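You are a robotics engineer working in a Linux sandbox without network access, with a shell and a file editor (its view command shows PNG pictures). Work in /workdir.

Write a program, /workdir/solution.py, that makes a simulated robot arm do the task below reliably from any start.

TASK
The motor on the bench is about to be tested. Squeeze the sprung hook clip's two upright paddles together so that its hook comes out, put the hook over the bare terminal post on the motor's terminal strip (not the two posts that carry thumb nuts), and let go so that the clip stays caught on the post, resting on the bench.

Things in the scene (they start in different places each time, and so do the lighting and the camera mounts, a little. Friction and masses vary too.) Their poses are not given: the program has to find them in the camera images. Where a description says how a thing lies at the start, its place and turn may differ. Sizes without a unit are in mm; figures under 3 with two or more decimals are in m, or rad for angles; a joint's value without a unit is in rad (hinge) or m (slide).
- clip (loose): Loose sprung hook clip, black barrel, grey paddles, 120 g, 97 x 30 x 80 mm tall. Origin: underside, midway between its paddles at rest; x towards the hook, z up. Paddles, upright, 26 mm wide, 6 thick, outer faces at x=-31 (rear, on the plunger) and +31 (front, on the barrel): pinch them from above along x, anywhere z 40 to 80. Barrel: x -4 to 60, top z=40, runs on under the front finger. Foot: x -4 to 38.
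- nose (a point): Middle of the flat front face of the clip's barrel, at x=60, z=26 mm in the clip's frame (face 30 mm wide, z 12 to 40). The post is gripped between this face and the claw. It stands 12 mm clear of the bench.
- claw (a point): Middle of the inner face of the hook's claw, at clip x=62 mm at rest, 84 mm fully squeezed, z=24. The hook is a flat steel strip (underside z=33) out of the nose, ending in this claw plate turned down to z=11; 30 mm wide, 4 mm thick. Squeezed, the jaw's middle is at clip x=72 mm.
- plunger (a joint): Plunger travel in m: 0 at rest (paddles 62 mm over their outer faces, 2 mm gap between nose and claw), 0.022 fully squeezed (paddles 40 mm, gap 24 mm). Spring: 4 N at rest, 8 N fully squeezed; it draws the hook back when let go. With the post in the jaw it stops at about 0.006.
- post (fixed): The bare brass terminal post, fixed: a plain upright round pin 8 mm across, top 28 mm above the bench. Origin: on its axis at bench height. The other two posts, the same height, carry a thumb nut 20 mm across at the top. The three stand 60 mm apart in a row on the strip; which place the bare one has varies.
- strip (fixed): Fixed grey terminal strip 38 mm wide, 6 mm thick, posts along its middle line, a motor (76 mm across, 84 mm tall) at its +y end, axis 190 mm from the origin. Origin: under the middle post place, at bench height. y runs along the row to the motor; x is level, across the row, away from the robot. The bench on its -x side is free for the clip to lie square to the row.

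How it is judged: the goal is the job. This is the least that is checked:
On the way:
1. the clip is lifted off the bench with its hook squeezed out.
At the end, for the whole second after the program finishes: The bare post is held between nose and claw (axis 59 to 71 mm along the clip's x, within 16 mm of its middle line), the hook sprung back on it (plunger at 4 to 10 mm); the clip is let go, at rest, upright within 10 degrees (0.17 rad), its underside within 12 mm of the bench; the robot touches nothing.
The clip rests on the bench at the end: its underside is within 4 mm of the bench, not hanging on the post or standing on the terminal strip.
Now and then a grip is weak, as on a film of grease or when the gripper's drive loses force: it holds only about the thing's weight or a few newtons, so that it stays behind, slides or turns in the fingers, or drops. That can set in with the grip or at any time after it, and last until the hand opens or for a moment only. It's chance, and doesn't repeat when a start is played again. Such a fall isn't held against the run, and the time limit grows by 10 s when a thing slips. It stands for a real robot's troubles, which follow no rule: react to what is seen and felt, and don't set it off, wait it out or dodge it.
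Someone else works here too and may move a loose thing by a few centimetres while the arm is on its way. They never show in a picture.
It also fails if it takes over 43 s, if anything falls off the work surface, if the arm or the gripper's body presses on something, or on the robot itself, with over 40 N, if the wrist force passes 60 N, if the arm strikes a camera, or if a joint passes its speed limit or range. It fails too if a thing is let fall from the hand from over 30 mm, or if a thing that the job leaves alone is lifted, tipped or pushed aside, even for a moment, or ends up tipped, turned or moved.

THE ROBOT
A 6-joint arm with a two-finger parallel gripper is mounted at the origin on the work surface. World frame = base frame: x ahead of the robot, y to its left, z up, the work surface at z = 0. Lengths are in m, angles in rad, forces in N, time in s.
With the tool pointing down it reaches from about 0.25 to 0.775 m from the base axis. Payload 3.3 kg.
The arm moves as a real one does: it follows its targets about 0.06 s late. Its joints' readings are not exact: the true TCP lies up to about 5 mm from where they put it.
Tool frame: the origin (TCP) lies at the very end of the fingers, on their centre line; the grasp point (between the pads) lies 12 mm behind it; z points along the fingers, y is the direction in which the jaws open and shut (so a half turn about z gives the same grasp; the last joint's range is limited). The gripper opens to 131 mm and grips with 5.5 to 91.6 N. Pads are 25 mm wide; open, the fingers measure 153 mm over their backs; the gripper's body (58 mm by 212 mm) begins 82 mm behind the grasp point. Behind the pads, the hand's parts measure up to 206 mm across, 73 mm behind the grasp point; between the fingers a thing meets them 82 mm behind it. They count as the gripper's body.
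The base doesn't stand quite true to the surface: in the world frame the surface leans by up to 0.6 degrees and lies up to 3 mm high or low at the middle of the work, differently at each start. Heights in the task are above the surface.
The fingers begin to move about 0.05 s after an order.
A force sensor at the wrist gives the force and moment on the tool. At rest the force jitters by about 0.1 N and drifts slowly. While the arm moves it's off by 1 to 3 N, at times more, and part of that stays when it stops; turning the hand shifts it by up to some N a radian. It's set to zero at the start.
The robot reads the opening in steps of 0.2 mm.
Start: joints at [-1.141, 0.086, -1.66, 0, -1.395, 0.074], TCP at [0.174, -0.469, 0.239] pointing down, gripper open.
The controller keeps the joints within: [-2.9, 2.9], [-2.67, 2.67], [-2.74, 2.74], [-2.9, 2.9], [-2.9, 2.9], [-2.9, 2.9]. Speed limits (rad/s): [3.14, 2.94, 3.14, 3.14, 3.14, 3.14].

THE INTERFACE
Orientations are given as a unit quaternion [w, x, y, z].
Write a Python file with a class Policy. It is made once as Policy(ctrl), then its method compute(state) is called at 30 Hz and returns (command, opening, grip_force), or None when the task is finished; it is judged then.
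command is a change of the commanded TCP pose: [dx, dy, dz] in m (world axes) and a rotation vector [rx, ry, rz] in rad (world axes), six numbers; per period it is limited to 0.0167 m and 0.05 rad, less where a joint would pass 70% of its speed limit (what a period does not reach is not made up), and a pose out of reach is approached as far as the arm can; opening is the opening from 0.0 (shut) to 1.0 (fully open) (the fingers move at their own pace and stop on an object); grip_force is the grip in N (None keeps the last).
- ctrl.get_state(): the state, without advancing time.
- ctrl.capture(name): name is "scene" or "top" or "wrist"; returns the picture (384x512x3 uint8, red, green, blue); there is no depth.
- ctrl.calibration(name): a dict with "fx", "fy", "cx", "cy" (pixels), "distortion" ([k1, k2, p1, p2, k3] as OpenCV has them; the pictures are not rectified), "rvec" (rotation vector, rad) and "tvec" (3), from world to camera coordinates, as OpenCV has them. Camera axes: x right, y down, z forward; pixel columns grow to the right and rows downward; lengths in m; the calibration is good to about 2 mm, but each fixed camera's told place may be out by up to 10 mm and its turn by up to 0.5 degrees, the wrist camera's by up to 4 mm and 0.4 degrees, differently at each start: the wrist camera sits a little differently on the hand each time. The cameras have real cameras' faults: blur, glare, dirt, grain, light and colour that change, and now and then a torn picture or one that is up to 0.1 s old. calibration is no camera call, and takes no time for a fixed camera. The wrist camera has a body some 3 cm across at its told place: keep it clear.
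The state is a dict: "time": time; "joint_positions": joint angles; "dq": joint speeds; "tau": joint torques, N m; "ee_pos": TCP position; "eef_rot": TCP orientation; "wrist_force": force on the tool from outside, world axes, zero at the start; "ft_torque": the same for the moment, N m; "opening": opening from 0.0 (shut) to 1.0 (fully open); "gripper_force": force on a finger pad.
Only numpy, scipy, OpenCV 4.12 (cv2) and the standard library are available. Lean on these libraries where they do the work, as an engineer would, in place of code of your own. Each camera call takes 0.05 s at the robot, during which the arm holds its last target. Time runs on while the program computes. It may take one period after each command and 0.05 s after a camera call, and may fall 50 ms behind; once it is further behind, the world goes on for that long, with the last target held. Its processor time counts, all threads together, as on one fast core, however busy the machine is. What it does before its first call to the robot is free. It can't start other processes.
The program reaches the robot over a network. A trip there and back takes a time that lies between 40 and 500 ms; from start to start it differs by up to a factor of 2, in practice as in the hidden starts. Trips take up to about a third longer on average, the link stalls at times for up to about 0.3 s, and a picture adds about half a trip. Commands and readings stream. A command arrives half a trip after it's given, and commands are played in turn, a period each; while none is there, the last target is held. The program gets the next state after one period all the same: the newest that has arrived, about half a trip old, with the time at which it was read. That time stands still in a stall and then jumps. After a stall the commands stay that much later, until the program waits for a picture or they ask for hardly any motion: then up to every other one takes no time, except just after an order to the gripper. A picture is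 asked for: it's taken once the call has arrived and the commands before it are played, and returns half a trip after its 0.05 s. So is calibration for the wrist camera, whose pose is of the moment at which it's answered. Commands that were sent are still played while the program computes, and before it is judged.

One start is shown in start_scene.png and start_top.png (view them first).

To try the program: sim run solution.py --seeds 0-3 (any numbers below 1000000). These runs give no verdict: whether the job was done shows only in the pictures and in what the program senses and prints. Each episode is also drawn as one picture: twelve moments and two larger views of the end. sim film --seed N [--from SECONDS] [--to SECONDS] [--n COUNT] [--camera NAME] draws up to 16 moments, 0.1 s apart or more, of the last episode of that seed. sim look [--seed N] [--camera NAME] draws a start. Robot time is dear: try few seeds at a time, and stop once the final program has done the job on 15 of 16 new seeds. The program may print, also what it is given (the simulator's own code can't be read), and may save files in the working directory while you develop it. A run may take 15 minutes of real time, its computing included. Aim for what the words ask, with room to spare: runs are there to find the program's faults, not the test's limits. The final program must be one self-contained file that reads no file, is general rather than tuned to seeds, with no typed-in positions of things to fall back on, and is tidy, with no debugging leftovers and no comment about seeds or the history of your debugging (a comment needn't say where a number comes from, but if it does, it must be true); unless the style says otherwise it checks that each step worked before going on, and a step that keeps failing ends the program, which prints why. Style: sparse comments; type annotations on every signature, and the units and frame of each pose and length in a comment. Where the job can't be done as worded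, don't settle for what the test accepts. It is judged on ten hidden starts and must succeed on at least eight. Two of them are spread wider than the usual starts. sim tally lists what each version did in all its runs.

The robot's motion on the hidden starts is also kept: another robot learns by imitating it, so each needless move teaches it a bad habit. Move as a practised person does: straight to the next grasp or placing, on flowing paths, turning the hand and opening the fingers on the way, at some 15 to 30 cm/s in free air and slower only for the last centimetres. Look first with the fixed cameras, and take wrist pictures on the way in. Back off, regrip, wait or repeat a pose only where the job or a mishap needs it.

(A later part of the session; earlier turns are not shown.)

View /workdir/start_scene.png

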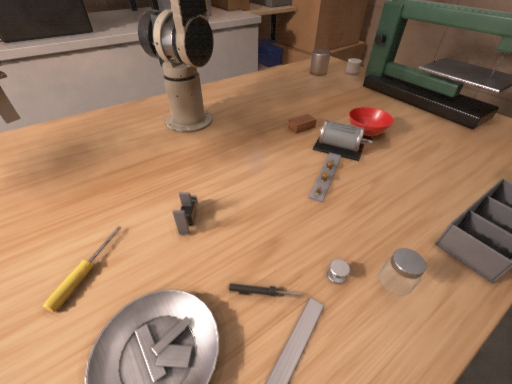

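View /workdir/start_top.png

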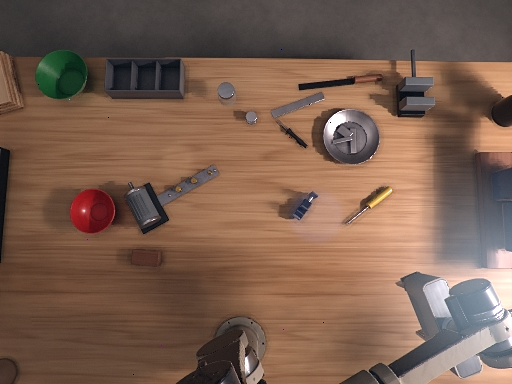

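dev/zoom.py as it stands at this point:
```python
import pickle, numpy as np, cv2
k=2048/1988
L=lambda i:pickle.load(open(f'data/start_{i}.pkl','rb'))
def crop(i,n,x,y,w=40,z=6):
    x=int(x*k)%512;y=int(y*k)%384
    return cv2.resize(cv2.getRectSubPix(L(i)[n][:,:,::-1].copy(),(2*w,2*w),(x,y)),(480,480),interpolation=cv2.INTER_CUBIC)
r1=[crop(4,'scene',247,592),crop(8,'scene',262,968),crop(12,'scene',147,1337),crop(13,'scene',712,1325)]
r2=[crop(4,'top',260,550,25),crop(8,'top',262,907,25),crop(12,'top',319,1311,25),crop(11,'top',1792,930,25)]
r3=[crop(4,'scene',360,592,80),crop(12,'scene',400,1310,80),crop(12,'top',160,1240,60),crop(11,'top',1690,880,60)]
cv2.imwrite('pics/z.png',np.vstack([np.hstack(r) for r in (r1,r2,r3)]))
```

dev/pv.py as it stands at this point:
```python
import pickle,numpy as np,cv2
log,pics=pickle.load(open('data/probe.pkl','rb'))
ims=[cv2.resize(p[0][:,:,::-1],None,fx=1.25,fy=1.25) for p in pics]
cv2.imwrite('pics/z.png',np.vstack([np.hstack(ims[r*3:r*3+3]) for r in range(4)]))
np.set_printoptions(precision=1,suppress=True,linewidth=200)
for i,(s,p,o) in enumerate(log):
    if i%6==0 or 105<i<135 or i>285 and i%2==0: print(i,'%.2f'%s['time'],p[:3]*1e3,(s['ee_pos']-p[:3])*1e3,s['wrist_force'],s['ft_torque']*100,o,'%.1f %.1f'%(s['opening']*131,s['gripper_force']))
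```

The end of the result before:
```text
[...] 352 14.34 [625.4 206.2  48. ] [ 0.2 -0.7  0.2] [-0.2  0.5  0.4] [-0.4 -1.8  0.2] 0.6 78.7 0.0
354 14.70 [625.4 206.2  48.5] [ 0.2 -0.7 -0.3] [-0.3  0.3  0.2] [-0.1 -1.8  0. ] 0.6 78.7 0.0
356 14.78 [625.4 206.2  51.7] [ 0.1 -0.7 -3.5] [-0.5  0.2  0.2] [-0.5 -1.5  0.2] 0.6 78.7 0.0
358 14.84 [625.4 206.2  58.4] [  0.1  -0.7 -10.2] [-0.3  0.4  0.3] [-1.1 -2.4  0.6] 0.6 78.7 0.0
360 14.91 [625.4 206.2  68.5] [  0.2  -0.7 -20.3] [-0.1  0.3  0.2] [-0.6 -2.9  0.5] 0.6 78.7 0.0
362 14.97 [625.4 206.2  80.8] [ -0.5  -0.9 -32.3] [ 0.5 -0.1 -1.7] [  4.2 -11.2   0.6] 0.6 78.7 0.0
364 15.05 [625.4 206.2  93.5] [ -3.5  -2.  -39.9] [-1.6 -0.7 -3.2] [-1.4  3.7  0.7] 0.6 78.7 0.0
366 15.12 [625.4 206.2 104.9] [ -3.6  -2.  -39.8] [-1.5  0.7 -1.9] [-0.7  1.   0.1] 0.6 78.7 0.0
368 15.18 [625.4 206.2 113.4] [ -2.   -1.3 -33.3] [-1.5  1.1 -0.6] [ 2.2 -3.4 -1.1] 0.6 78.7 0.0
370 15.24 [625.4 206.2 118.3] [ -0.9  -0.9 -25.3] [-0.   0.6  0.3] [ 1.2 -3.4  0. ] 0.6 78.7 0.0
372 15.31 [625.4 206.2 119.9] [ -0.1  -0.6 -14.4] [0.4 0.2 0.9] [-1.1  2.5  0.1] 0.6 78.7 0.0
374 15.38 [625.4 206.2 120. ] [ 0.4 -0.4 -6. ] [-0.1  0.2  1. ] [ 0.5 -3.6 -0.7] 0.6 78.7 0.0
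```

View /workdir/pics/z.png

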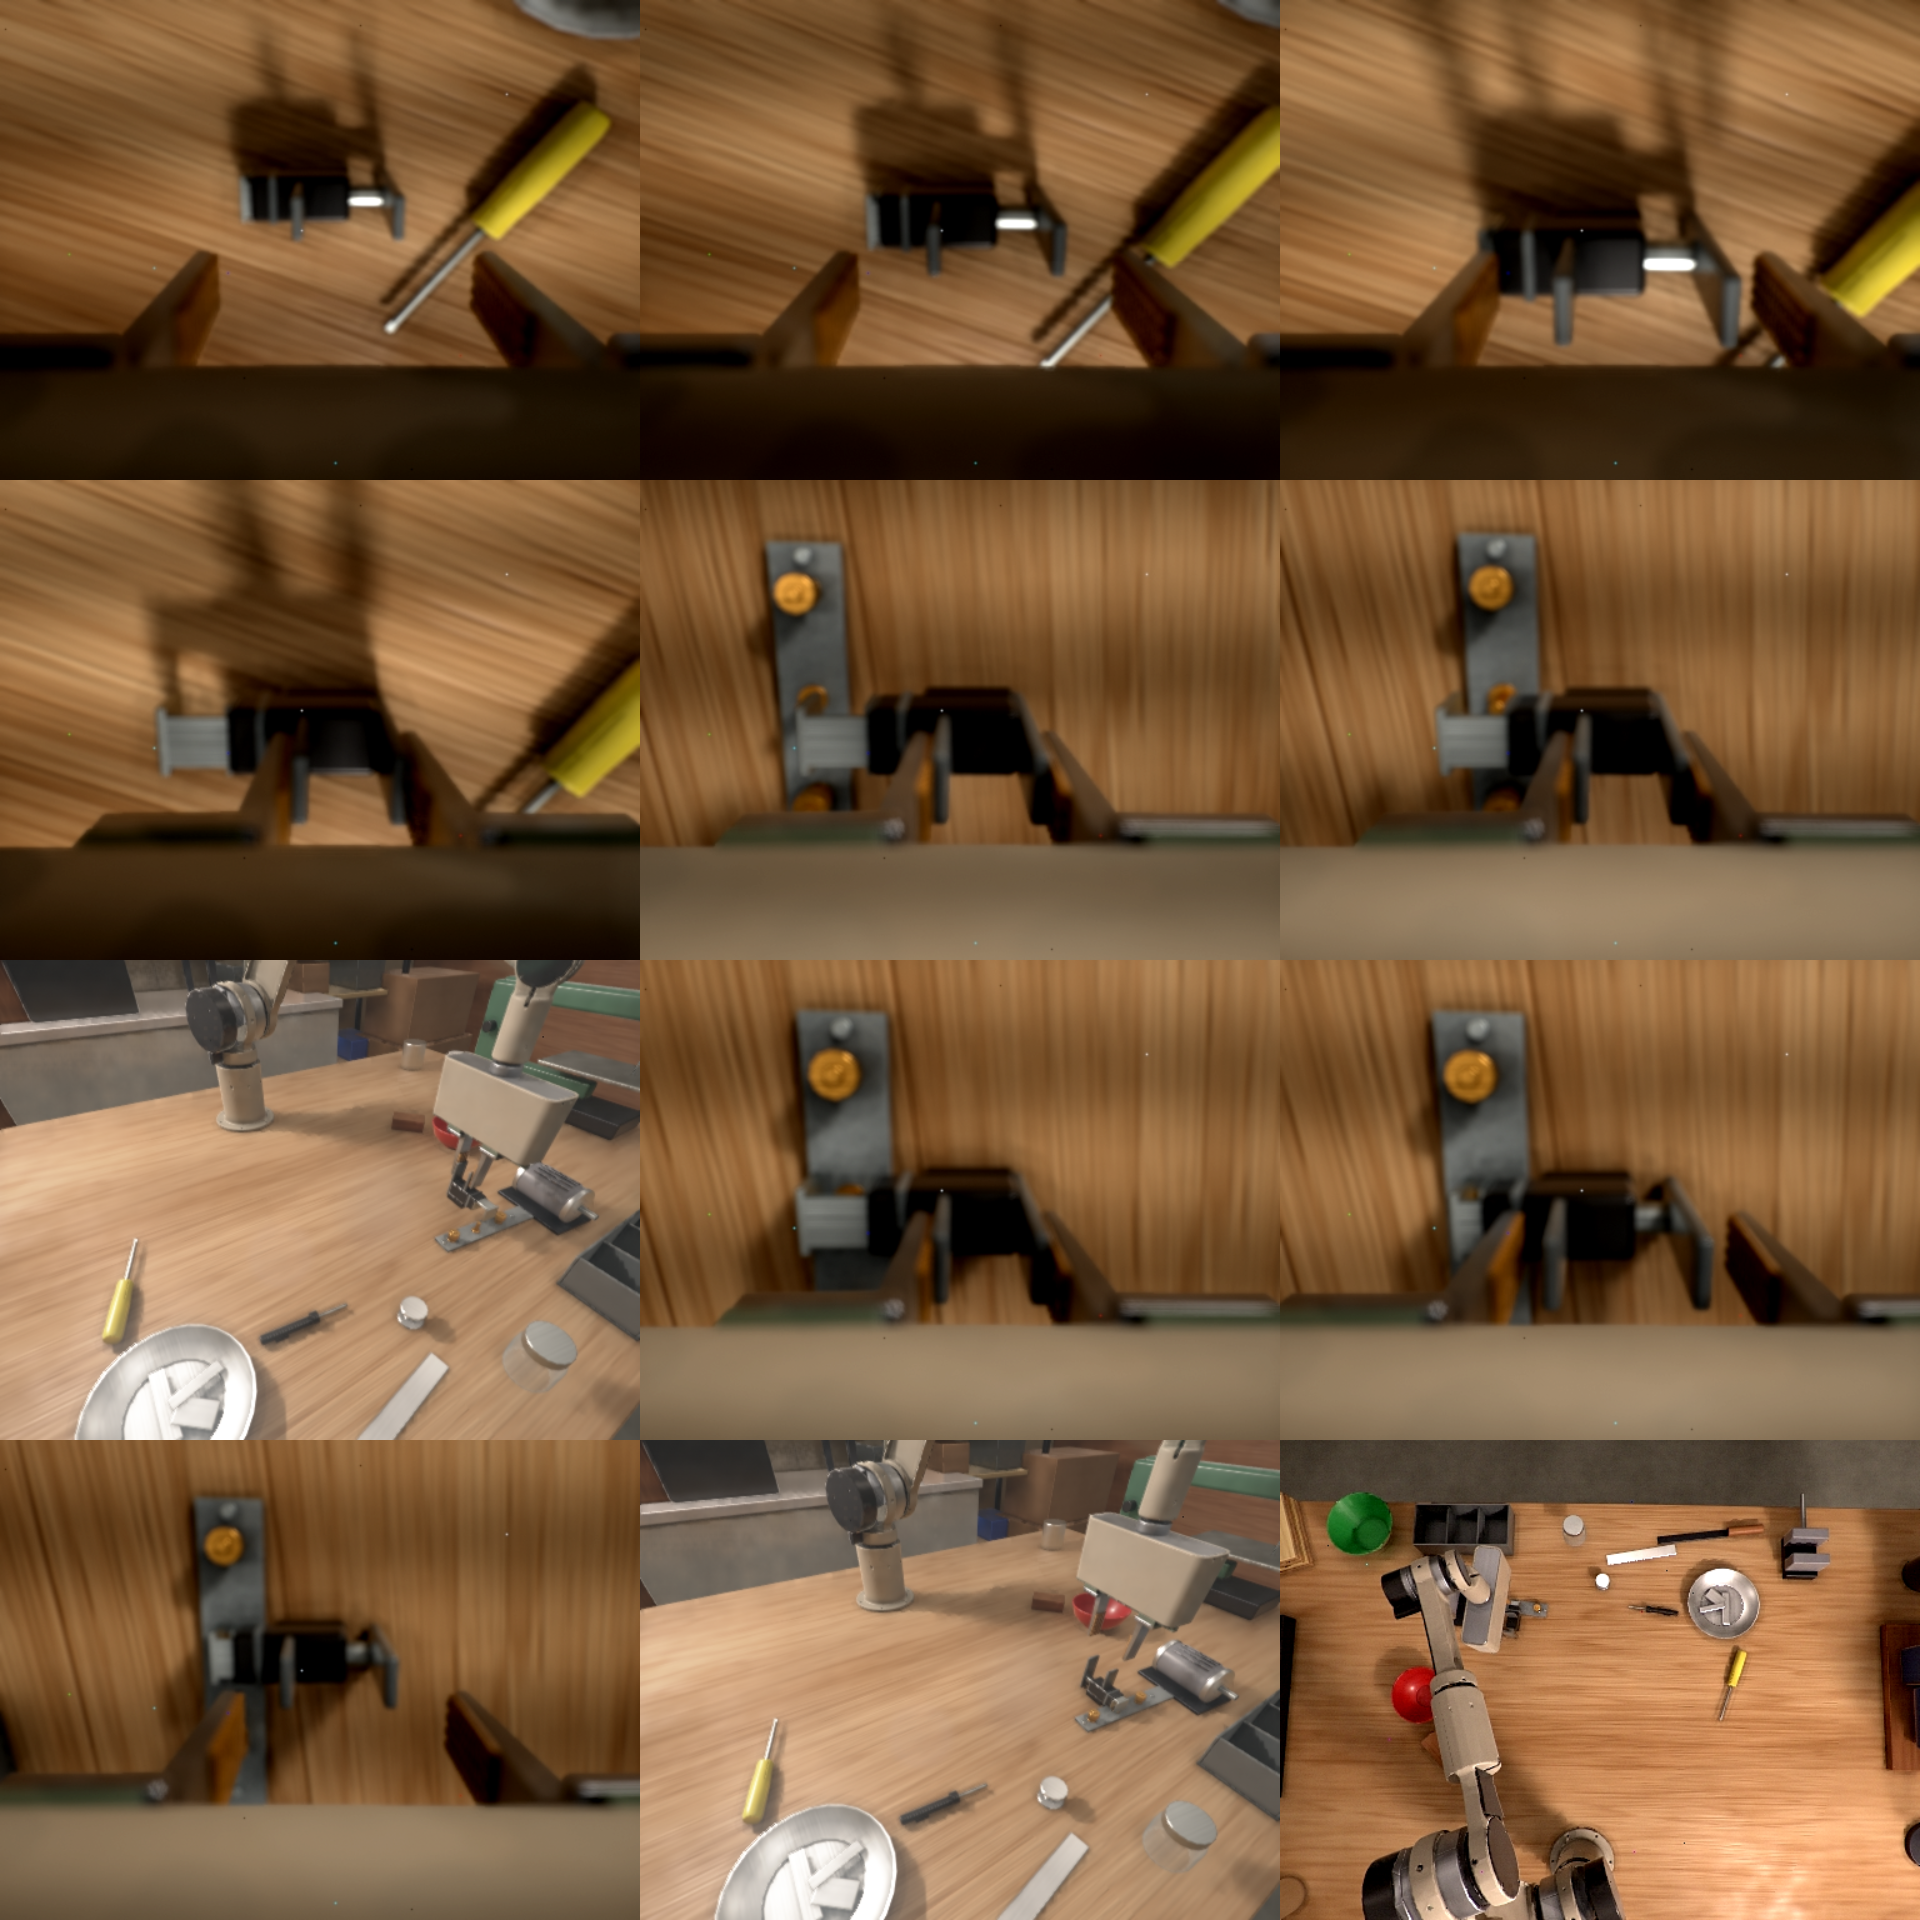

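```bash
cd /workdir; cat > dev/vision.py <<'E'
"""Hook a sprung clip over the bare terminal post of a motor.

Lengths are in m, angles in rad, forces in N and times in s, unless marked px.
A pose is a 4x4 matrix from a thing's own frame to the world (base) frame, unless marked otherwise.
A stance is a TCP pose as [x, y, z, yaw, lean]: place in the world frame, heading of the tool's
x axis about world z, and turn about the tool's y (jaw) axis away from pointing straight down.
"""
from __future__ import annotations

from collections.abc import Callable, Generator, Sequence
from typing import Any

import cv2
import numpy as np
from scipy.ndimage import maximum_filter
from scipy.spatial import ConvexHull
from scipy.spatial.transform import Rotation

cv2.setNumThreads(1)

Array = np.ndarray
Command = tuple[Array, float, float]
Steps = Generator[Command, None, Any]

STROKE = 0.022  # m, plunger travel when fully squeezed
CAUGHT_TRAVEL = 0.006  # m, plunger travel with the post in the jaw
PADDLE_SPAN = 0.062  # m, over the paddles at rest
JAW_X = 0.072  # m, clip frame: middle of the open jaw
POST_YS = (-0.06, 0.0, 0.06)  # m, strip frame
POST_TOP = 0.028  # m above the bench


# ---------------------------------------------------------------- geometry

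def make_pose(place: Sequence[float], yaw: float = 0.0, roll: float = 0.0) -> Array:
    pose = np.eye(4)
    pose[:3, :3] = Rotation.from_euler("ZX", [yaw, roll]).as_matrix()
    pose[:3, 3] = place
    return pose


def apply(pose: Array, points: Array | Sequence[float]) -> Array:
    return np.asarray(points) @ pose[:3, :3].T + pose[:3, 3]


def heading(pose: Array) -> float:
    return float(np.arctan2(pose[1, 0], pose[0, 0]))


def wrap(angle: float) -> float:
    return (angle + np.pi) % (2 * np.pi) - np.pi


# ---------------------------------------------------------------- shapes

# How a material looks against the bench: (darkness, greyness).
BLACK, GREY, STEEL, BRASS = (1.0, 0.6), (0.55, 1.0), (0.15, 1.0), (0.1, -0.3)


class Part:
    """A convex solid; corners in m, in the frame of the thing it belongs to."""

    def __init__(self, corners: Array, shade: tuple[float, float]) -> None:
        hull = ConvexHull(corners)
        self.corners, self.shade = corners, shade
        self.low, self.high = corners.min(0), corners.max(0)
        self.planes = np.unique(hull.equations.round(7), axis=0)
        normals = hull.equations[:, :3]
        pairs = [(a, b) for a, row in enumerate(hull.neighbors) for b in row
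                 if a < b and normals[a] @ normals[b] < 0.999]
        self.edges = corners[[np.intersect1d(hull.simplices[a], hull.simplices[b]) for a, b in pairs]]
        self.edge_faces = normals[np.array(pairs)]

    def outline(self, eye: Array) -> Array:
        """The silhouette edges and sharp creases that face the eye."""
        facing = np.einsum("efk,ek->ef", self.edge_faces, eye - self.edges[:, 0]) > 0
        sharp = np.einsum("ek,ek->e", self.edge_faces[:, 0], self.edge_faces[:, 1]) < 0.5
        return self.edges[facing.any(1) & (sharp | ~facing.all(1))]

    def hides(self, points: Array, eye: Array) -> Array:
        height = points @ self.planes[:, :3].T + self.planes[:, 3] + 1e-4
        slope = (eye - points) @ self.planes[:, :3].T + 1e-12
        crossing = -height / slope
        return np.where(slope < 0, crossing, 0).max(1) < np.where(slope > 0, crossing, 1).min(1)


Model = list[Part]


def box(xs: Sequence[float], ys: Sequence[float], zs: Sequence[float], shade: tuple[float, float]) -> Part:
    """Extents in mm."""
    return Part(np.array([(x, y, z) for x in xs for y in ys for z in zs]) / 1000, shade)


def cylinder(start: Sequence[float], axis: int, length: float, radius: float, shade: tuple[float, float]) -> Part:
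    """Sizes in mm; it runs from start along the given axis."""
    turns = np.linspace(0, 2 * np.pi, 16, endpoint=False)
    rings = [(along, radius * np.cos(a), radius * np.sin(a)) for along in (0, length) for a in turns]
    return Part((np.roll(rings, axis, axis=1) + start) / 1000, shade)


def clip_model(travel: float) -> Model:
    """The clip in its own frame (mm), with the plunger pushed in by travel (m)."""
    out = travel * 1000
    return [
        box((-4, 38), (-15, 15), (0, 12), BLACK),  # foot
        box((-4, 43), (-15, 15), (12, 40), BLACK),  # barrel
        box((43, 47), (-15.5, 15.5), (12, 40.5), GREY),  # band
        box((47, 60), (-15, 15), (12, 40), BLACK),  # nose
        box((25, 31), (-13, 13), (40, 80), GREY),  # front paddle
        box((out - 31, out - 25), (-13, 13), (12, 80), GREY),  # rear paddle
        cylinder((out - 25, 0, 26), 0, max(21 - out, 1), 6, STEEL),  # plunger
        box((60, out + 62), (-12, 12), (33, 37), STEEL),  # hook
        box((out + 62, out + 66), (-15, 15), (11, 37), STEEL),  # claw
    ]


def strip_model(bare: int | None) -> Model:
    """The strip and its posts in the strip frame (mm), with a nut on every post but the bare one."""
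    parts = [box((-19, 19), (-85, 140), (0, 6), STEEL)]
    for index, y in enumerate(np.multiply(POST_YS, 1000)):
        parts += [cylinder((0, y, 6), 2, 2, 7.5, BRASS), cylinder((0, y, 8), 2, 20, 4, BRASS)]
        if index != bare:
            parts.append(cylinder((0, y, 19), 2, 9.2, 10, BRASS))
    return parts


def motor_model() -> Model:
    """The motor and its base plate in the strip frame (mm)."""
    return [box((-75, 75), (140, 240), (0, 8), BLACK), cylinder((-60, 190, 46), 0, 125, 38, STEEL)]


def hand_model(gap: float) -> Model:
    """A generous hull of the hand in the tool frame (mm), with the fingers gap (m) apart."""
    inner = gap * 500 - 2
    fingers = [box((-17, 17), (side * inner, side * (inner + 17)), (-90, 4), BLACK) for side in (-1, 1)]
    return fingers + [box((-31, 31), (-106, 106), (-120, -84), BLACK)]


def middle(model: Model) -> Array:
    return np.mean([part.corners.mean(0) for part in model], axis=0)


# ---------------------------------------------------------------- vision

def blur(image: Array, sigma: float) -> Array:
    return cv2.GaussianBlur(image, (0, 0), sigma)


def sample(image: Array, pixels: Array) -> Array:
    """Image values at a 2-D grid of (column, row) places in px."""
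    return cv2.remap(image, pixels.astype(np.float32), None, cv2.INTER_LINEAR, borderMode=cv2.BORDER_REPLICATE)


def camera_pose(calibration: dict[str, Any]) -> Array:
    to_camera = make_pose(calibration["tvec"])
    to_camera[:3, :3] = Rotation.from_rotvec(calibration["rvec"]).as_matrix()
    return np.linalg.inv(to_camera)


class View:
    """One undistorted picture, with the means to find models in it."""

    DETAIL = 3.0  # px of the shrunk picture: size of the features that templates are matched on

    def __init__(self, picture: Array, lens: dict[str, Any], pose: Array, shrink: int = 1,
                 screens: Sequence[Array] = ()) -> None:
        """screens: corners (world frame) of convex things that block the view."""
        self.matrix = np.array([[lens["fx"], 0, lens["cx"]], [0, lens["fy"], lens["cy"]], [0, 0, 1]])
        self.pose, self.shrink = pose, shrink
        self.picture = cv2.undistort(picture, self.matrix, np.asarray(lens["distortion"]))
        self.usable = cv2.undistort(np.ones(picture.shape[:2], np.uint8), self.matrix, np.asarray(lens["distortion"]))
        self.usable = cv2.erode(self.usable, np.ones((7, 7)), borderType=cv2.BORDER_CONSTANT, borderValue=0)
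        for corners in screens:
            cv2.fillConvexPoly(self.usable, cv2.convexHull(self.project(corners).astype(np.int32)), 0)

        colour = blur(self.picture.astype(np.float32), 0.4 + 0.3 * shrink)
        bench = self._bench_colour()
        floor = 0.12 * bench[..., :1] + 2
        relative = np.log((colour + floor) / (bench + floor))
        darkness = -relative[..., :2].mean(2)
        warmth, bench_warmth = [(c[..., 0] - c[..., 2]) / (c[..., 0] + c[..., 2] + 2 * floor[..., 0])
                                for c in (colour, bench)]
        greyness = (bench_warmth - warmth) / np.maximum(bench_warmth, 0.15)
        self.shades = np.dstack([darkness, greyness])

        shades, usable = [cv2.resize(image, None, fx=1 / shrink, fy=1 / shrink, interpolation=cv2.INTER_AREA)
                          for image in (np.clip(self.shades, -0.3, 2.0), self.usable)]
        detail = (shades - blur(shades, self.DETAIL)) * usable[..., None]
        self.detail = detail / np.sqrt(blur(detail ** 2, 2 * self.DETAIL) + 0.12 ** 2)

    def _bench_colour(self) -> Array:
        small = cv2.resize(self.picture, None, fx=1 / 8, fy=1 / 8, interpolation=cv2.INTER_AREA)
        usable = self.usable[4::8, 4::8] > 0
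        small[~usable] = np.median(small[usable], axis=0)
        return cv2.resize(cv2.medianBlur(small, 14 * self.shrink + 1).astype(np.float32), None, fx=8, fy=8)

    def project(self, points: Array) -> Array:
        """World points to px."""
        seen = (points - self.pose[:3, 3]) @ self.pose[:3, :3] @ self.matrix.T
        return seen[..., :2] / seen[..., 2:]

    def lift(self, pixel: Array, height: float) -> Array:
        """The world point at the given world z that shows at a pixel."""
        ray = self.pose[:3, :3] @ np.linalg.solve(self.matrix, [*pixel, 1])
        return self.pose[:3, 3] + ray * (height - self.pose[2, 3]) / ray[2]

    def eye(self, pose: Array) -> Array:
        """The camera's place in the frame of a thing."""
        return (self.pose[:3, 3] - pose[:3, 3]) @ pose[:3, :3]

    def correlate(self, model: Model, pose: Array, reach: int) -> Array:
        """How well the drawn model matches, for every shift of up to reach px of the shrunk picture."""
        eye = self.eye(pose)
        parts = sorted(model, key=lambda part: -np.sum((eye - eye.clip(part.low, part.high)) ** 2))
        shapes = [(self.project(apply(pose, part.corners)) + 0.5) / self.shrink - 0.5 for part in parts]
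        corners = np.vstack(shapes)
        low = np.floor(corners.min(0) - 2 * self.DETAIL)
        size = np.ceil(corners.max(0) + 2 * self.DETAIL - low).astype(int)
        canvas = np.zeros((2 * size[1], 2 * size[0], 2), np.float32)
        for part, shape in zip(parts, shapes):
            hull = cv2.convexHull((((shape - low) * 2 + 0.5) * 16).astype(np.int32))
            cv2.fillConvexPoly(canvas, hull, part.shade, shift=4)
        template = cv2.resize(canvas, size, interpolation=cv2.INTER_AREA)
        template -= blur(template, self.DETAIL)
        window = cv2.warpAffine(self.detail, np.c_[np.eye(2), reach - low], size + 2 * reach, flags=cv2.INTER_NEAREST)
        return cv2.matchTemplate(window, template, cv2.TM_CCORR) / np.abs(template).sum()

    def shifted(self, model: Model, pose: Array, shift: Array) -> Array:
        """The pose, moved level so that the model shifts by so many px of the shrunk picture."""
        centre = apply(pose, middle(model))
        return make_pose(self.lift(self.project(centre) + shift * self.shrink, centre[2]) - centre) @ pose

    def match(self, model: Model, pose: Array, reach: int) -> tuple[float, Array]:
        """The score and pose of the best shift."""
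        _, score, _, peak = cv2.minMaxLoc(self.correlate(model, pose, reach))
        return score, self.shifted(model, pose, np.subtract(peak, reach))

    def best_match(self, model: Model, poses: Sequence[Array], reach: int) -> tuple[float, Array]:
        return max((self.match(model, pose, reach) for pose in poses), key=lambda found: found[0])

    def edge_points(self, model: Model, pose: Array) -> tuple[Array, Array]:
        """Points (model frame) along the edges in view, and the edges' unit normals in the picture."""
        eye = self.eye(pose)
        edges = np.concatenate([part.outline(eye) for part in model])
        spans = np.diff(self.project(apply(pose, edges)), axis=1)[:, 0]
        lengths = np.linalg.norm(spans, axis=1)
        counts = np.round(lengths / 4).astype(int)
        edge = np.repeat(np.arange(len(edges)), counts)
        along = np.concatenate([(np.arange(count) + 0.5) / max(count, 1) for count in counts])[:, None]
        points = edges[edge, 0] * (1 - along) + edges[edge, 1] * along
        normals = spans[edge] @ [[0, 1], [-1, 0]] / lengths[edge, None]
        shown = sample(self.usable, self.project(apply(pose, points))[None])[0] > 0
        shown &= ~np.any([part.hides(points, eye) for part in model], axis=0)
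        return points[shown], normals[shown]

    def edge_offsets(self, pixels: Array, normals: Array, spread: float) -> tuple[Array, Array]:
        """Distance (px) along each normal to the likeliest edge in the picture, and its strength (0 to 1)."""
        steps = np.arange(-8, 8.1, 0.25)
        lines = pixels[:, None] + steps[:, None] * normals[:, None]
        tangents = (normals @ [[0, 1], [-1, 0]])[:, None]
        profile = np.mean([sample(self.shades, lines + aside * tangents) for aside in (-1.5, 0, 1.5)], axis=0)
        slope, steps = np.linalg.norm(profile[:, 6:] - profile[:, :-6], axis=2), steps[3:-3]
        strength = slope / (slope + 0.1) * (slope == maximum_filter(slope, (1, 9)))
        best = np.argmax(strength * np.exp(-0.5 * (steps / spread) ** 2), axis=1)
        return steps[best], strength[np.arange(len(best)), best]

    def align(self, model: Model, pose: Array, slack: Sequence[float]) -> tuple[float, Array]:
        """Fit the model's edges to the picture; returns the share of them that is found, and the pose.

        slack: how far the pose is likely to be out, along (m) and about (rad) the model's own axes.
        """
        total, support = np.zeros(6), 0.0
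        stiffness = np.diag(25 / np.square(slack))
        for spread in (4.0, 3.0, 2.0, 1.5, 1.5):
            points, normals = self.edge_points(model, pose)
            if len(points) < 30:
                return 0.0, pose
            pixels = self.project(apply(pose, points))
            offsets, strength = self.edge_offsets(pixels, normals, spread)
            motions = [*np.eye(3), *(np.cross(axis, points) for axis in np.eye(3))]
            jacobian = np.stack([((self.project(apply(pose, points + 1e-5 * motion)) - pixels) * normals).sum(1)
                                 for motion in motions], axis=1) / 1e-5
            step = np.zeros(6)
            for _ in range(4):
                misses = offsets - jacobian @ step
                weighted = jacobian.T * strength / (1 + (2 * misses / spread) ** 2)
                step = np.linalg.solve(weighted @ jacobian + stiffness, weighted @ offsets - stiffness @ total)
            total += step
            change = make_pose(step[:3])
            change[:3, :3] = Rotation.from_rotvec(step[3:]).as_matrix()
            pose = pose @ change
            support = float(np.mean((np.abs(misses) < 1.25) & (strength > 0.35)))
        return support, pose


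def turned(model: Model, pose: Array, turns: Array) -> list[Array]:
    """The pose, turned about the upright through the model's middle."""
    centre = apply(pose, middle(model))
    return [make_pose(centre, turn) @ make_pose(-centre) @ pose for turn in turns]


def survey(top: View, scene: View, model: Model, rest: Array, turn_count: int, tries: int) -> tuple[float, Array]:
    """Search the arm's reach with both fixed cameras; rest is the thing's pose when it lies at the origin."""
    reach = 190  # px
    turns = np.linspace(0, 2 * np.pi, turn_count, endpoint=False)
    poses = turned(model, make_pose(top.lift(top.matrix[:2, 2], 0.0)) @ rest, turns)
    scores = np.max([top.correlate(model, pose, reach) for pose in poses], axis=0)
    rows, columns = np.nonzero(scores == maximum_filter(scores, 15))
    shifts = np.c_[columns, rows][np.argsort(-scores[rows, columns])[:60]] - reach
    places = [top.shifted(model, poses[0], shift) for shift in shifts]
    places = [pose for pose in places if 0.2 < np.hypot(*pose[:2, 3]) < 0.85][:tries]

    def in_both(pose: Array) -> tuple[float, Array]:
        from_top, pose = top.match(model, pose, 5)
        return (from_top + scene.match(model, pose, 9)[0]) / 2, pose

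    found = [(0.0, poses[0])] + [in_both(pose) for place in places for pose in turned(model, place, turns)]
    best = max(found, key=lambda entry: entry[0])[1]
    return max(map(in_both, turned(model, best, turns[1] * np.linspace(-0.6, 0.6, 7))), key=lambda entry: entry[0])


def nut_evidence(view: View, strip: Array) -> Array:
    """For each post, how much brass shows where a nut's rim would be (0 to 1; NaN if out of view)."""
    turns = np.linspace(0, 2 * np.pi, 24, endpoint=False)
    rims = [[(0.0075 * np.cos(a), y + 0.0075 * np.sin(a), POST_TOP - 0.002) for a in turns] for y in POST_YS]
    lanes = [[(x, y, 0.006) for x in (-0.01, 0.01) for y in np.linspace(-0.08, 0.12, 30)]]
    rims, lanes = (view.project(apply(strip, points)) for points in (rims, lanes))
    greyness = np.where(view.usable > 0, view.shades[..., 1], np.nan)
    plain = np.percentile(np.nan_to_num(sample(greyness, lanes)), 80)
    return np.clip(1 - sample(greyness, rims) / max(plain, 0.1), 0, 1).mean(1)
E
cat > dev/t1.py <<'E'
import sys,pickle,time; sys.path.insert(0,'dev')
from vision import *
np.set_printoptions(precision=2,suppress=True,linewidth=200)
C=clip_model(0);S=strip_model(None);M=motor_model()
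def draw(v,m,p,w,out=200):
    c=v.project(apply(p,middle(m)));z=out/(2*w)
    A=np.c_[np.eye(2)*z,out/2-c*z]
    im=cv2.warpAffine(v.picture[:,:,::-1],A,(out,out),flags=cv2.INTER_CUBIC)
    for q in v.project(apply(p,v.edge_points(m,p)[0])): cv2.circle(im,tuple(np.round(A@np.r_[q,1]).astype(int)),1,(0,255,0),-1)
    return im
if __name__=='__main__':
  T=[]
  for i in range(20):
    d=pickle.load(open(f'data/start_{i}.pkl','rb'));t=time.process_time()
    top,sc=[View(d[n],d[n+'_cal'],camera_pose(d[n+'_cal'])) for n in('top','scene')];t1=time.process_time()
    a,c=survey(top,sc,C,np.eye(4),24,5);t2=time.process_time()
    b,s=survey(top,sc,S+M,np.eye(4),48,2);t3=time.process_time()
    s2=sc.match(S+M,s,9)[1];c2=sc.match(C,c,9)[1]
    fl=turned(C,c,np.pi+np.array([-.1,0,.1]));f=(top.best_match(C,fl,5)[0]+sc.best_match(C,fl,9)[0])/2
    print(i,'%.2f flip %.2f'%(a,f),c[:2,3],'%.2f | %.2f'%(heading(c),b),s[:2,3],'%.2f'%heading(s),nut_evidence(top,s),nut_evidence(sc,s2),(s2-s)[:2,3]*1e3,'t %.2f %.2f %.2f'%(t1-t,t2-t1,t3-t2))
    T.append(np.hstack([draw(top,C,c,25,160),draw(sc,C,c2,40,160),draw(top,S,s,45,160)]))
  cv2.imwrite('pics/z.png',np.vstack([np.hstack(T[r*4:r*4+4]) for r in range(5)]))
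E
OMP_NUM_THREADS=1 python3 dev/t1.py
```

View /workdir/pics/z.png

```text
0 0.54 flip 0.31 [ 0.44 -0.15] -1.20 | 0.59 [0.59 0.16] -0.42 [0.61 0.83 0.39] [0.91 0.93 0.85] [-15.97  14.5 ] t 0.03 0.43 0.79
1 0.44 flip 0.24 [ 0.57 -0.17] -1.57 | 0.56 [0.67 0.15] 0.29 [0.54 0.98 0.98] [0.22 0.59 0.59] [  9.05 -11.7 ] t 0.03 0.43 0.77
2 0.44 flip 0.24 [ 0.62 -0.18] 2.30 | 0.53 [0.59 0.11] -0.34 [0.9  0.93 0.59] [1.   1.   0.88] [-18.76   5.78] t 0.03 0.43 0.76
3 0.35 flip 0.19 [ 0.6 -0.2] 2.25 | 0.59 [0.58 0.11] 0.47 [0.72 1.   0.99] [0.42 0.98 0.9 ] [ 4.22 -0.66] t 0.03 0.43 0.75
4 0.50 flip 0.27 [ 0.55 -0.1 ] -2.20 | 0.59 [0.6  0.07] -0.60 [1.   0.63 1.  ] [1.   0.86 1.  ] [-4.05  7.32] t 0.03 0.43 0.79
5 0.39 flip 0.23 [ 0.52 -0.13] -1.36 | 0.55 [0.59 0.19] -0.03 [0.97 0.48 0.87] [0.96 0.82 0.98] [-7.46  4.58] t 0.03 0.42 0.76
6 0.54 flip 0.29 [ 0.51 -0.1 ] -2.93 | 0.57 [ 0.59 -0.06] -0.10 [0.84 0.6  0.98] [0.88 0.69 0.96] [-6.63  7.78] t 0.03 0.42 0.80
7 0.44 flip 0.27 [ 0.5  -0.14] 1.20 | 0.57 [0.66 0.05] -0.31 [0.92 0.57 0.91] [0.87 0.67 0.95] [-4.7   9.43] t 0.03 0.45 0.85
8 0.55 flip 0.30 [ 0.59 -0.09] -2.15 | 0.62 [0.57 0.15] 0.42 [1.   1.   0.61] [0.86 0.79 0.22] [11.58 -4.2 ] t 0.03 0.43 0.78
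9 0.44 flip 0.26 [ 0.53 -0.17] 1.94 | 0.57 [0.57 0.19] 0.63 [0.99 0.57 0.97] [0.79 0.3  0.84] [-17.07  -1.16] t 0.03 0.43 0.79
10 0.43 flip 0.26 [ 0.51 -0.26] 0.05 | 0.61 [0.59 0.1 ] -0.50 [0.84 0.85 0.45] [0.98 0.99 0.93] [1.03 9.6 ] t 0.03 0.44 0.79
11 0.44 flip 0.27 [ 0.49 -0.23] 2.46 | 0.56 [0.57 0.08] -0.79 [1.   0.96 0.43] [1.   1.   0.92] [  9.93 -10.76] t 0.03 0.43 0.77
12 0.45 flip 0.30 [ 0.46 -0.3 ] 1.94 | 0.54 [0.69 0.2 ] -0.13 [0.97 0.53 0.97] [1.   0.58 0.94] [  2.92 -15.47] t 0.03 0.42 0.79
13 0.46 flip 0.27 [ 0.48 -0.14] 0.16 | 0.58 [0.57 0.16] 0.10 [0.96 0.94 0.58] [0.92 0.89 0.51] [-11.8   -9.42] t 0.03 0.42 0.76
14 0.44 flip 0.26 [ 0.56 -0.26] -1.94 | 0.58 [0.57 0.17] 0.55 [0.6 1.  1. ] [0.3  0.9  0.87] [-8.83  1.51] t 0.03 0.44 0.77
15 0.50 flip 0.30 [ 0.47 -0.22] 2.20 | 0.60 [0.52 0.16] -0.34 [0.94 0.98 0.52] [0.99 0.99 0.88] [ 1.62 -5.92] t 0.03 0.43 0.77
16 0.41 flip 0.24 [ 0.59 -0.22] 3.09 | 0.56 [0.66 0.1 ] 0.05 [1.   0.67 1.  ] [1.   0.42 1.  ] [13.6   8.54] t 0.03 0.44 0.78
17 0.55 flip 0.28 [ 0.45 -0.14] -2.88 | 0.61 [ 0.55 -0.02] -0.34 [1.  1.  0.7] [0.99 0.97 0.8 ] [12.98  1.19] t 0.03 0.43 0.78
18 0.50 flip 0.29 [ 0.52 -0.21] 1.41 | 0.62 [0.5  0.08] -0.71 [1.   0.74 1.  ] [1.   0.96 1.  ] [ 4.63 -0.41] t 0.03 0.42 0.78
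19 0.49 flip 0.30 [ 0.42 -0.11] 0.00 | 0.58 [0.59 0.18] -0.68 [1.   0.62 1.  ] [1.   0.99 1.  ] [-15.69  -1.6 ] t 0.03 0.43 0.76
```

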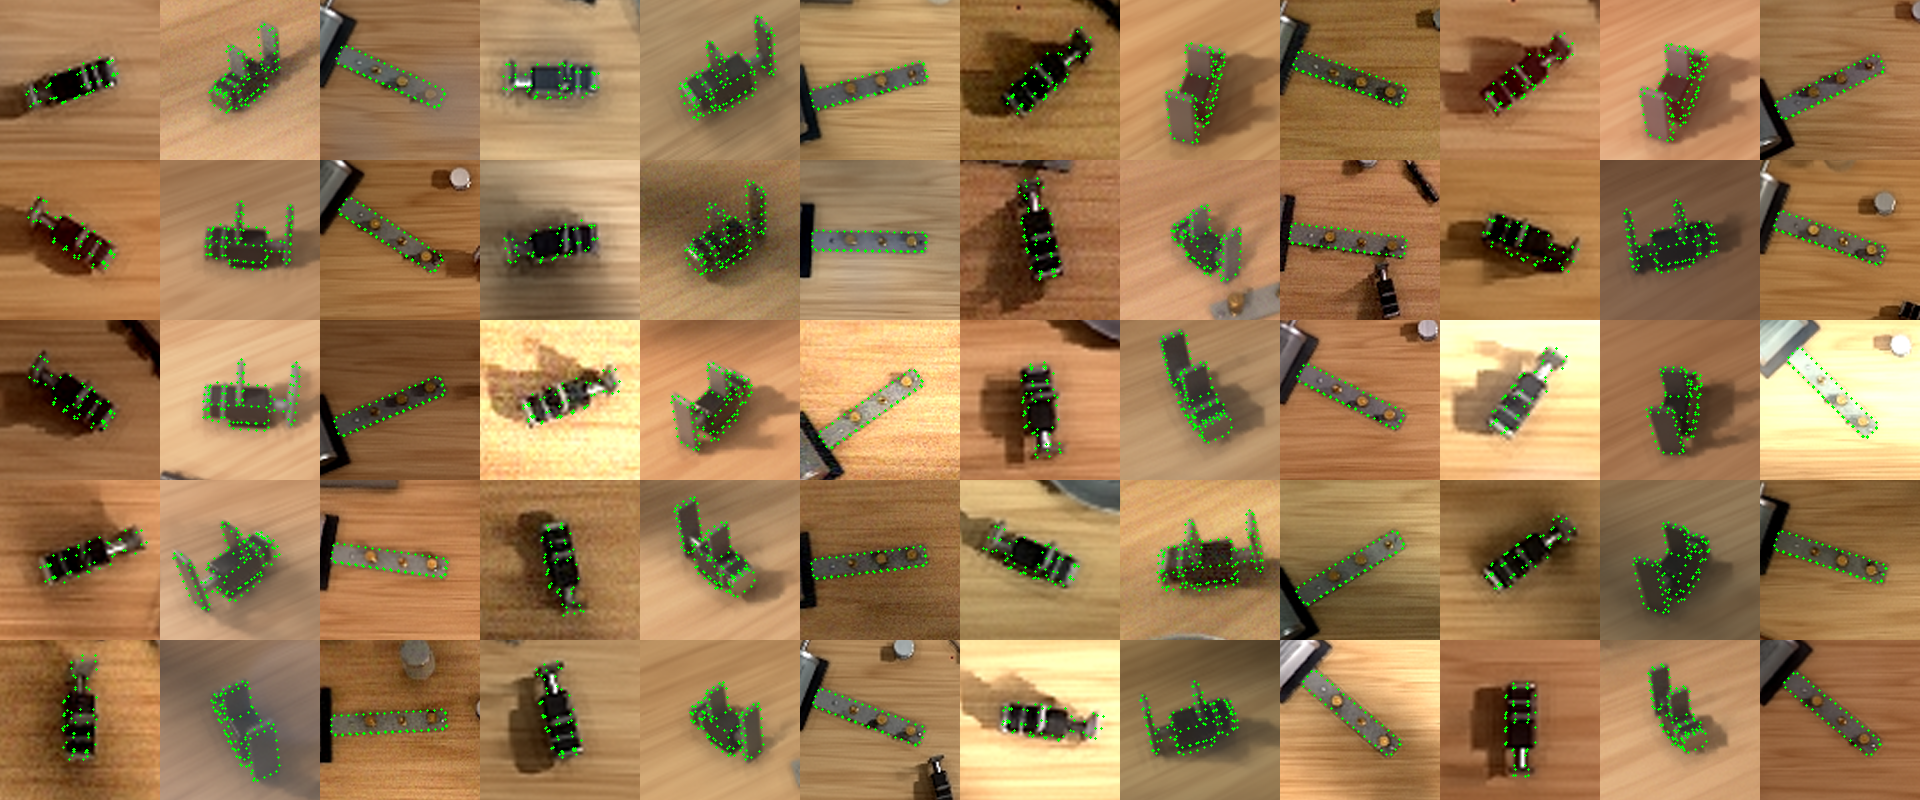

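```bash
cd /workdir; cat > dev/t2.py <<'E'
import sys,pickle,time; sys.path.insert(0,'dev')
from vision import *
from t1 import draw
log,pics=pickle.load(open('data/probe.pkl','rb'))
def V(i):
    im,cal,_,st=pics[i];T=make_pose(st['ee_pos']);T[:3,:3]=Rotation.from_quat(st['eef_rot'],scalar_first=True).as_matrix()
    return View(im,cal,camera_pose(cal),3,[apply(T,p.corners) for p in hand_model(st['opening']*.131)]),T
out=[]
def go(i,m,p,w,slack=(.01,.01,.005,.01,.01,.1),scr=None):
    t=time.process_time();v,T=V(i)
    s,q=v.best_match(m,turned(m,p,np.linspace(-.1,.1,5)),12);su,r=v.align(m,q,slack)
    print(i,'%.2f %.2f'%(s,su),q[:3,3]*1e3,r[:3,3]*1e3,Rotation.from_matrix(r[:3,:3]).as_euler('ZYX',degrees=True),(np.linalg.inv(T)@r)[:3,3]*1e3,time.process_time()-t)
    v.picture=(255*(v.picture/255.)**.55*(.6+.4*v.usable[...,None])).astype(np.uint8)
    out.append(draw(v,m,r,w,600))
c=make_pose([.463,-.295,0],1.912)
go(0,clip_model(0),c,100);go(1,clip_model(0),c,100)
go(3,clip_model(.022),c@make_pose([-.011,0,0]),130)
go(4,clip_model(.022),make_pose([.5954,.2062,.048],-.119)@make_pose([-.011,0,0]),130)
go(4,strip_model(1),make_pose([.686,.199,0],-.119),130)
go(9,clip_model(.006),make_pose([.686,.199,0],-.119)@make_pose([-.064,0,0]),100)
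cv2.imwrite('pics/z.png',np.vstack([np.hstack(out[:3]),np.hstack(out[3:])]))
E
OMP_NUM_THREADS=1 python3 dev/t2.py
```

View /workdir/pics/z.png

```text
0 0.44 0.48 [ 467.04 -298.82    0.  ] [ 465.46 -299.72    0.06] [108.46  -0.02   0.02] [  0.82   5.24 160.67] 0.07167293500000005
1 0.41 0.39 [ 467.13 -300.17    0.  ] [ 466.59 -299.38    0.3 ] [109.69  -0.02  -0.01] [  2.89   6.28 108.01] 0.04720579599999997
3 0.18 0.21 [ 455.99 -307.17   -0.  ] [ 456.15 -307.55    0.6 ] [105.74  -0.01   0.  ] [-10.58   9.4   51.37] 0.04871434799999996
4 0.20 0.44 [582.42 204.22  48.  ] [583.34 204.95  47.23] [-5.24 -0.04 -0.02] [ 2.36 11.7  53.3 ] 0.052719260999999906
4 0.51 0.57 [689.84 196.27  -0.  ] [688.95 195.67   2.46] [-8.1  -0.05 -0.01] [ -1.   -94.26  98.06] 0.054634952000000014
9 0.42 0.46 [624.3  204.11   0.  ] [624.25 205.15  -0.02] [-6.33 -0.08 -0.01] [  0.86   1.51 120.47] 0.051237089999999985
```

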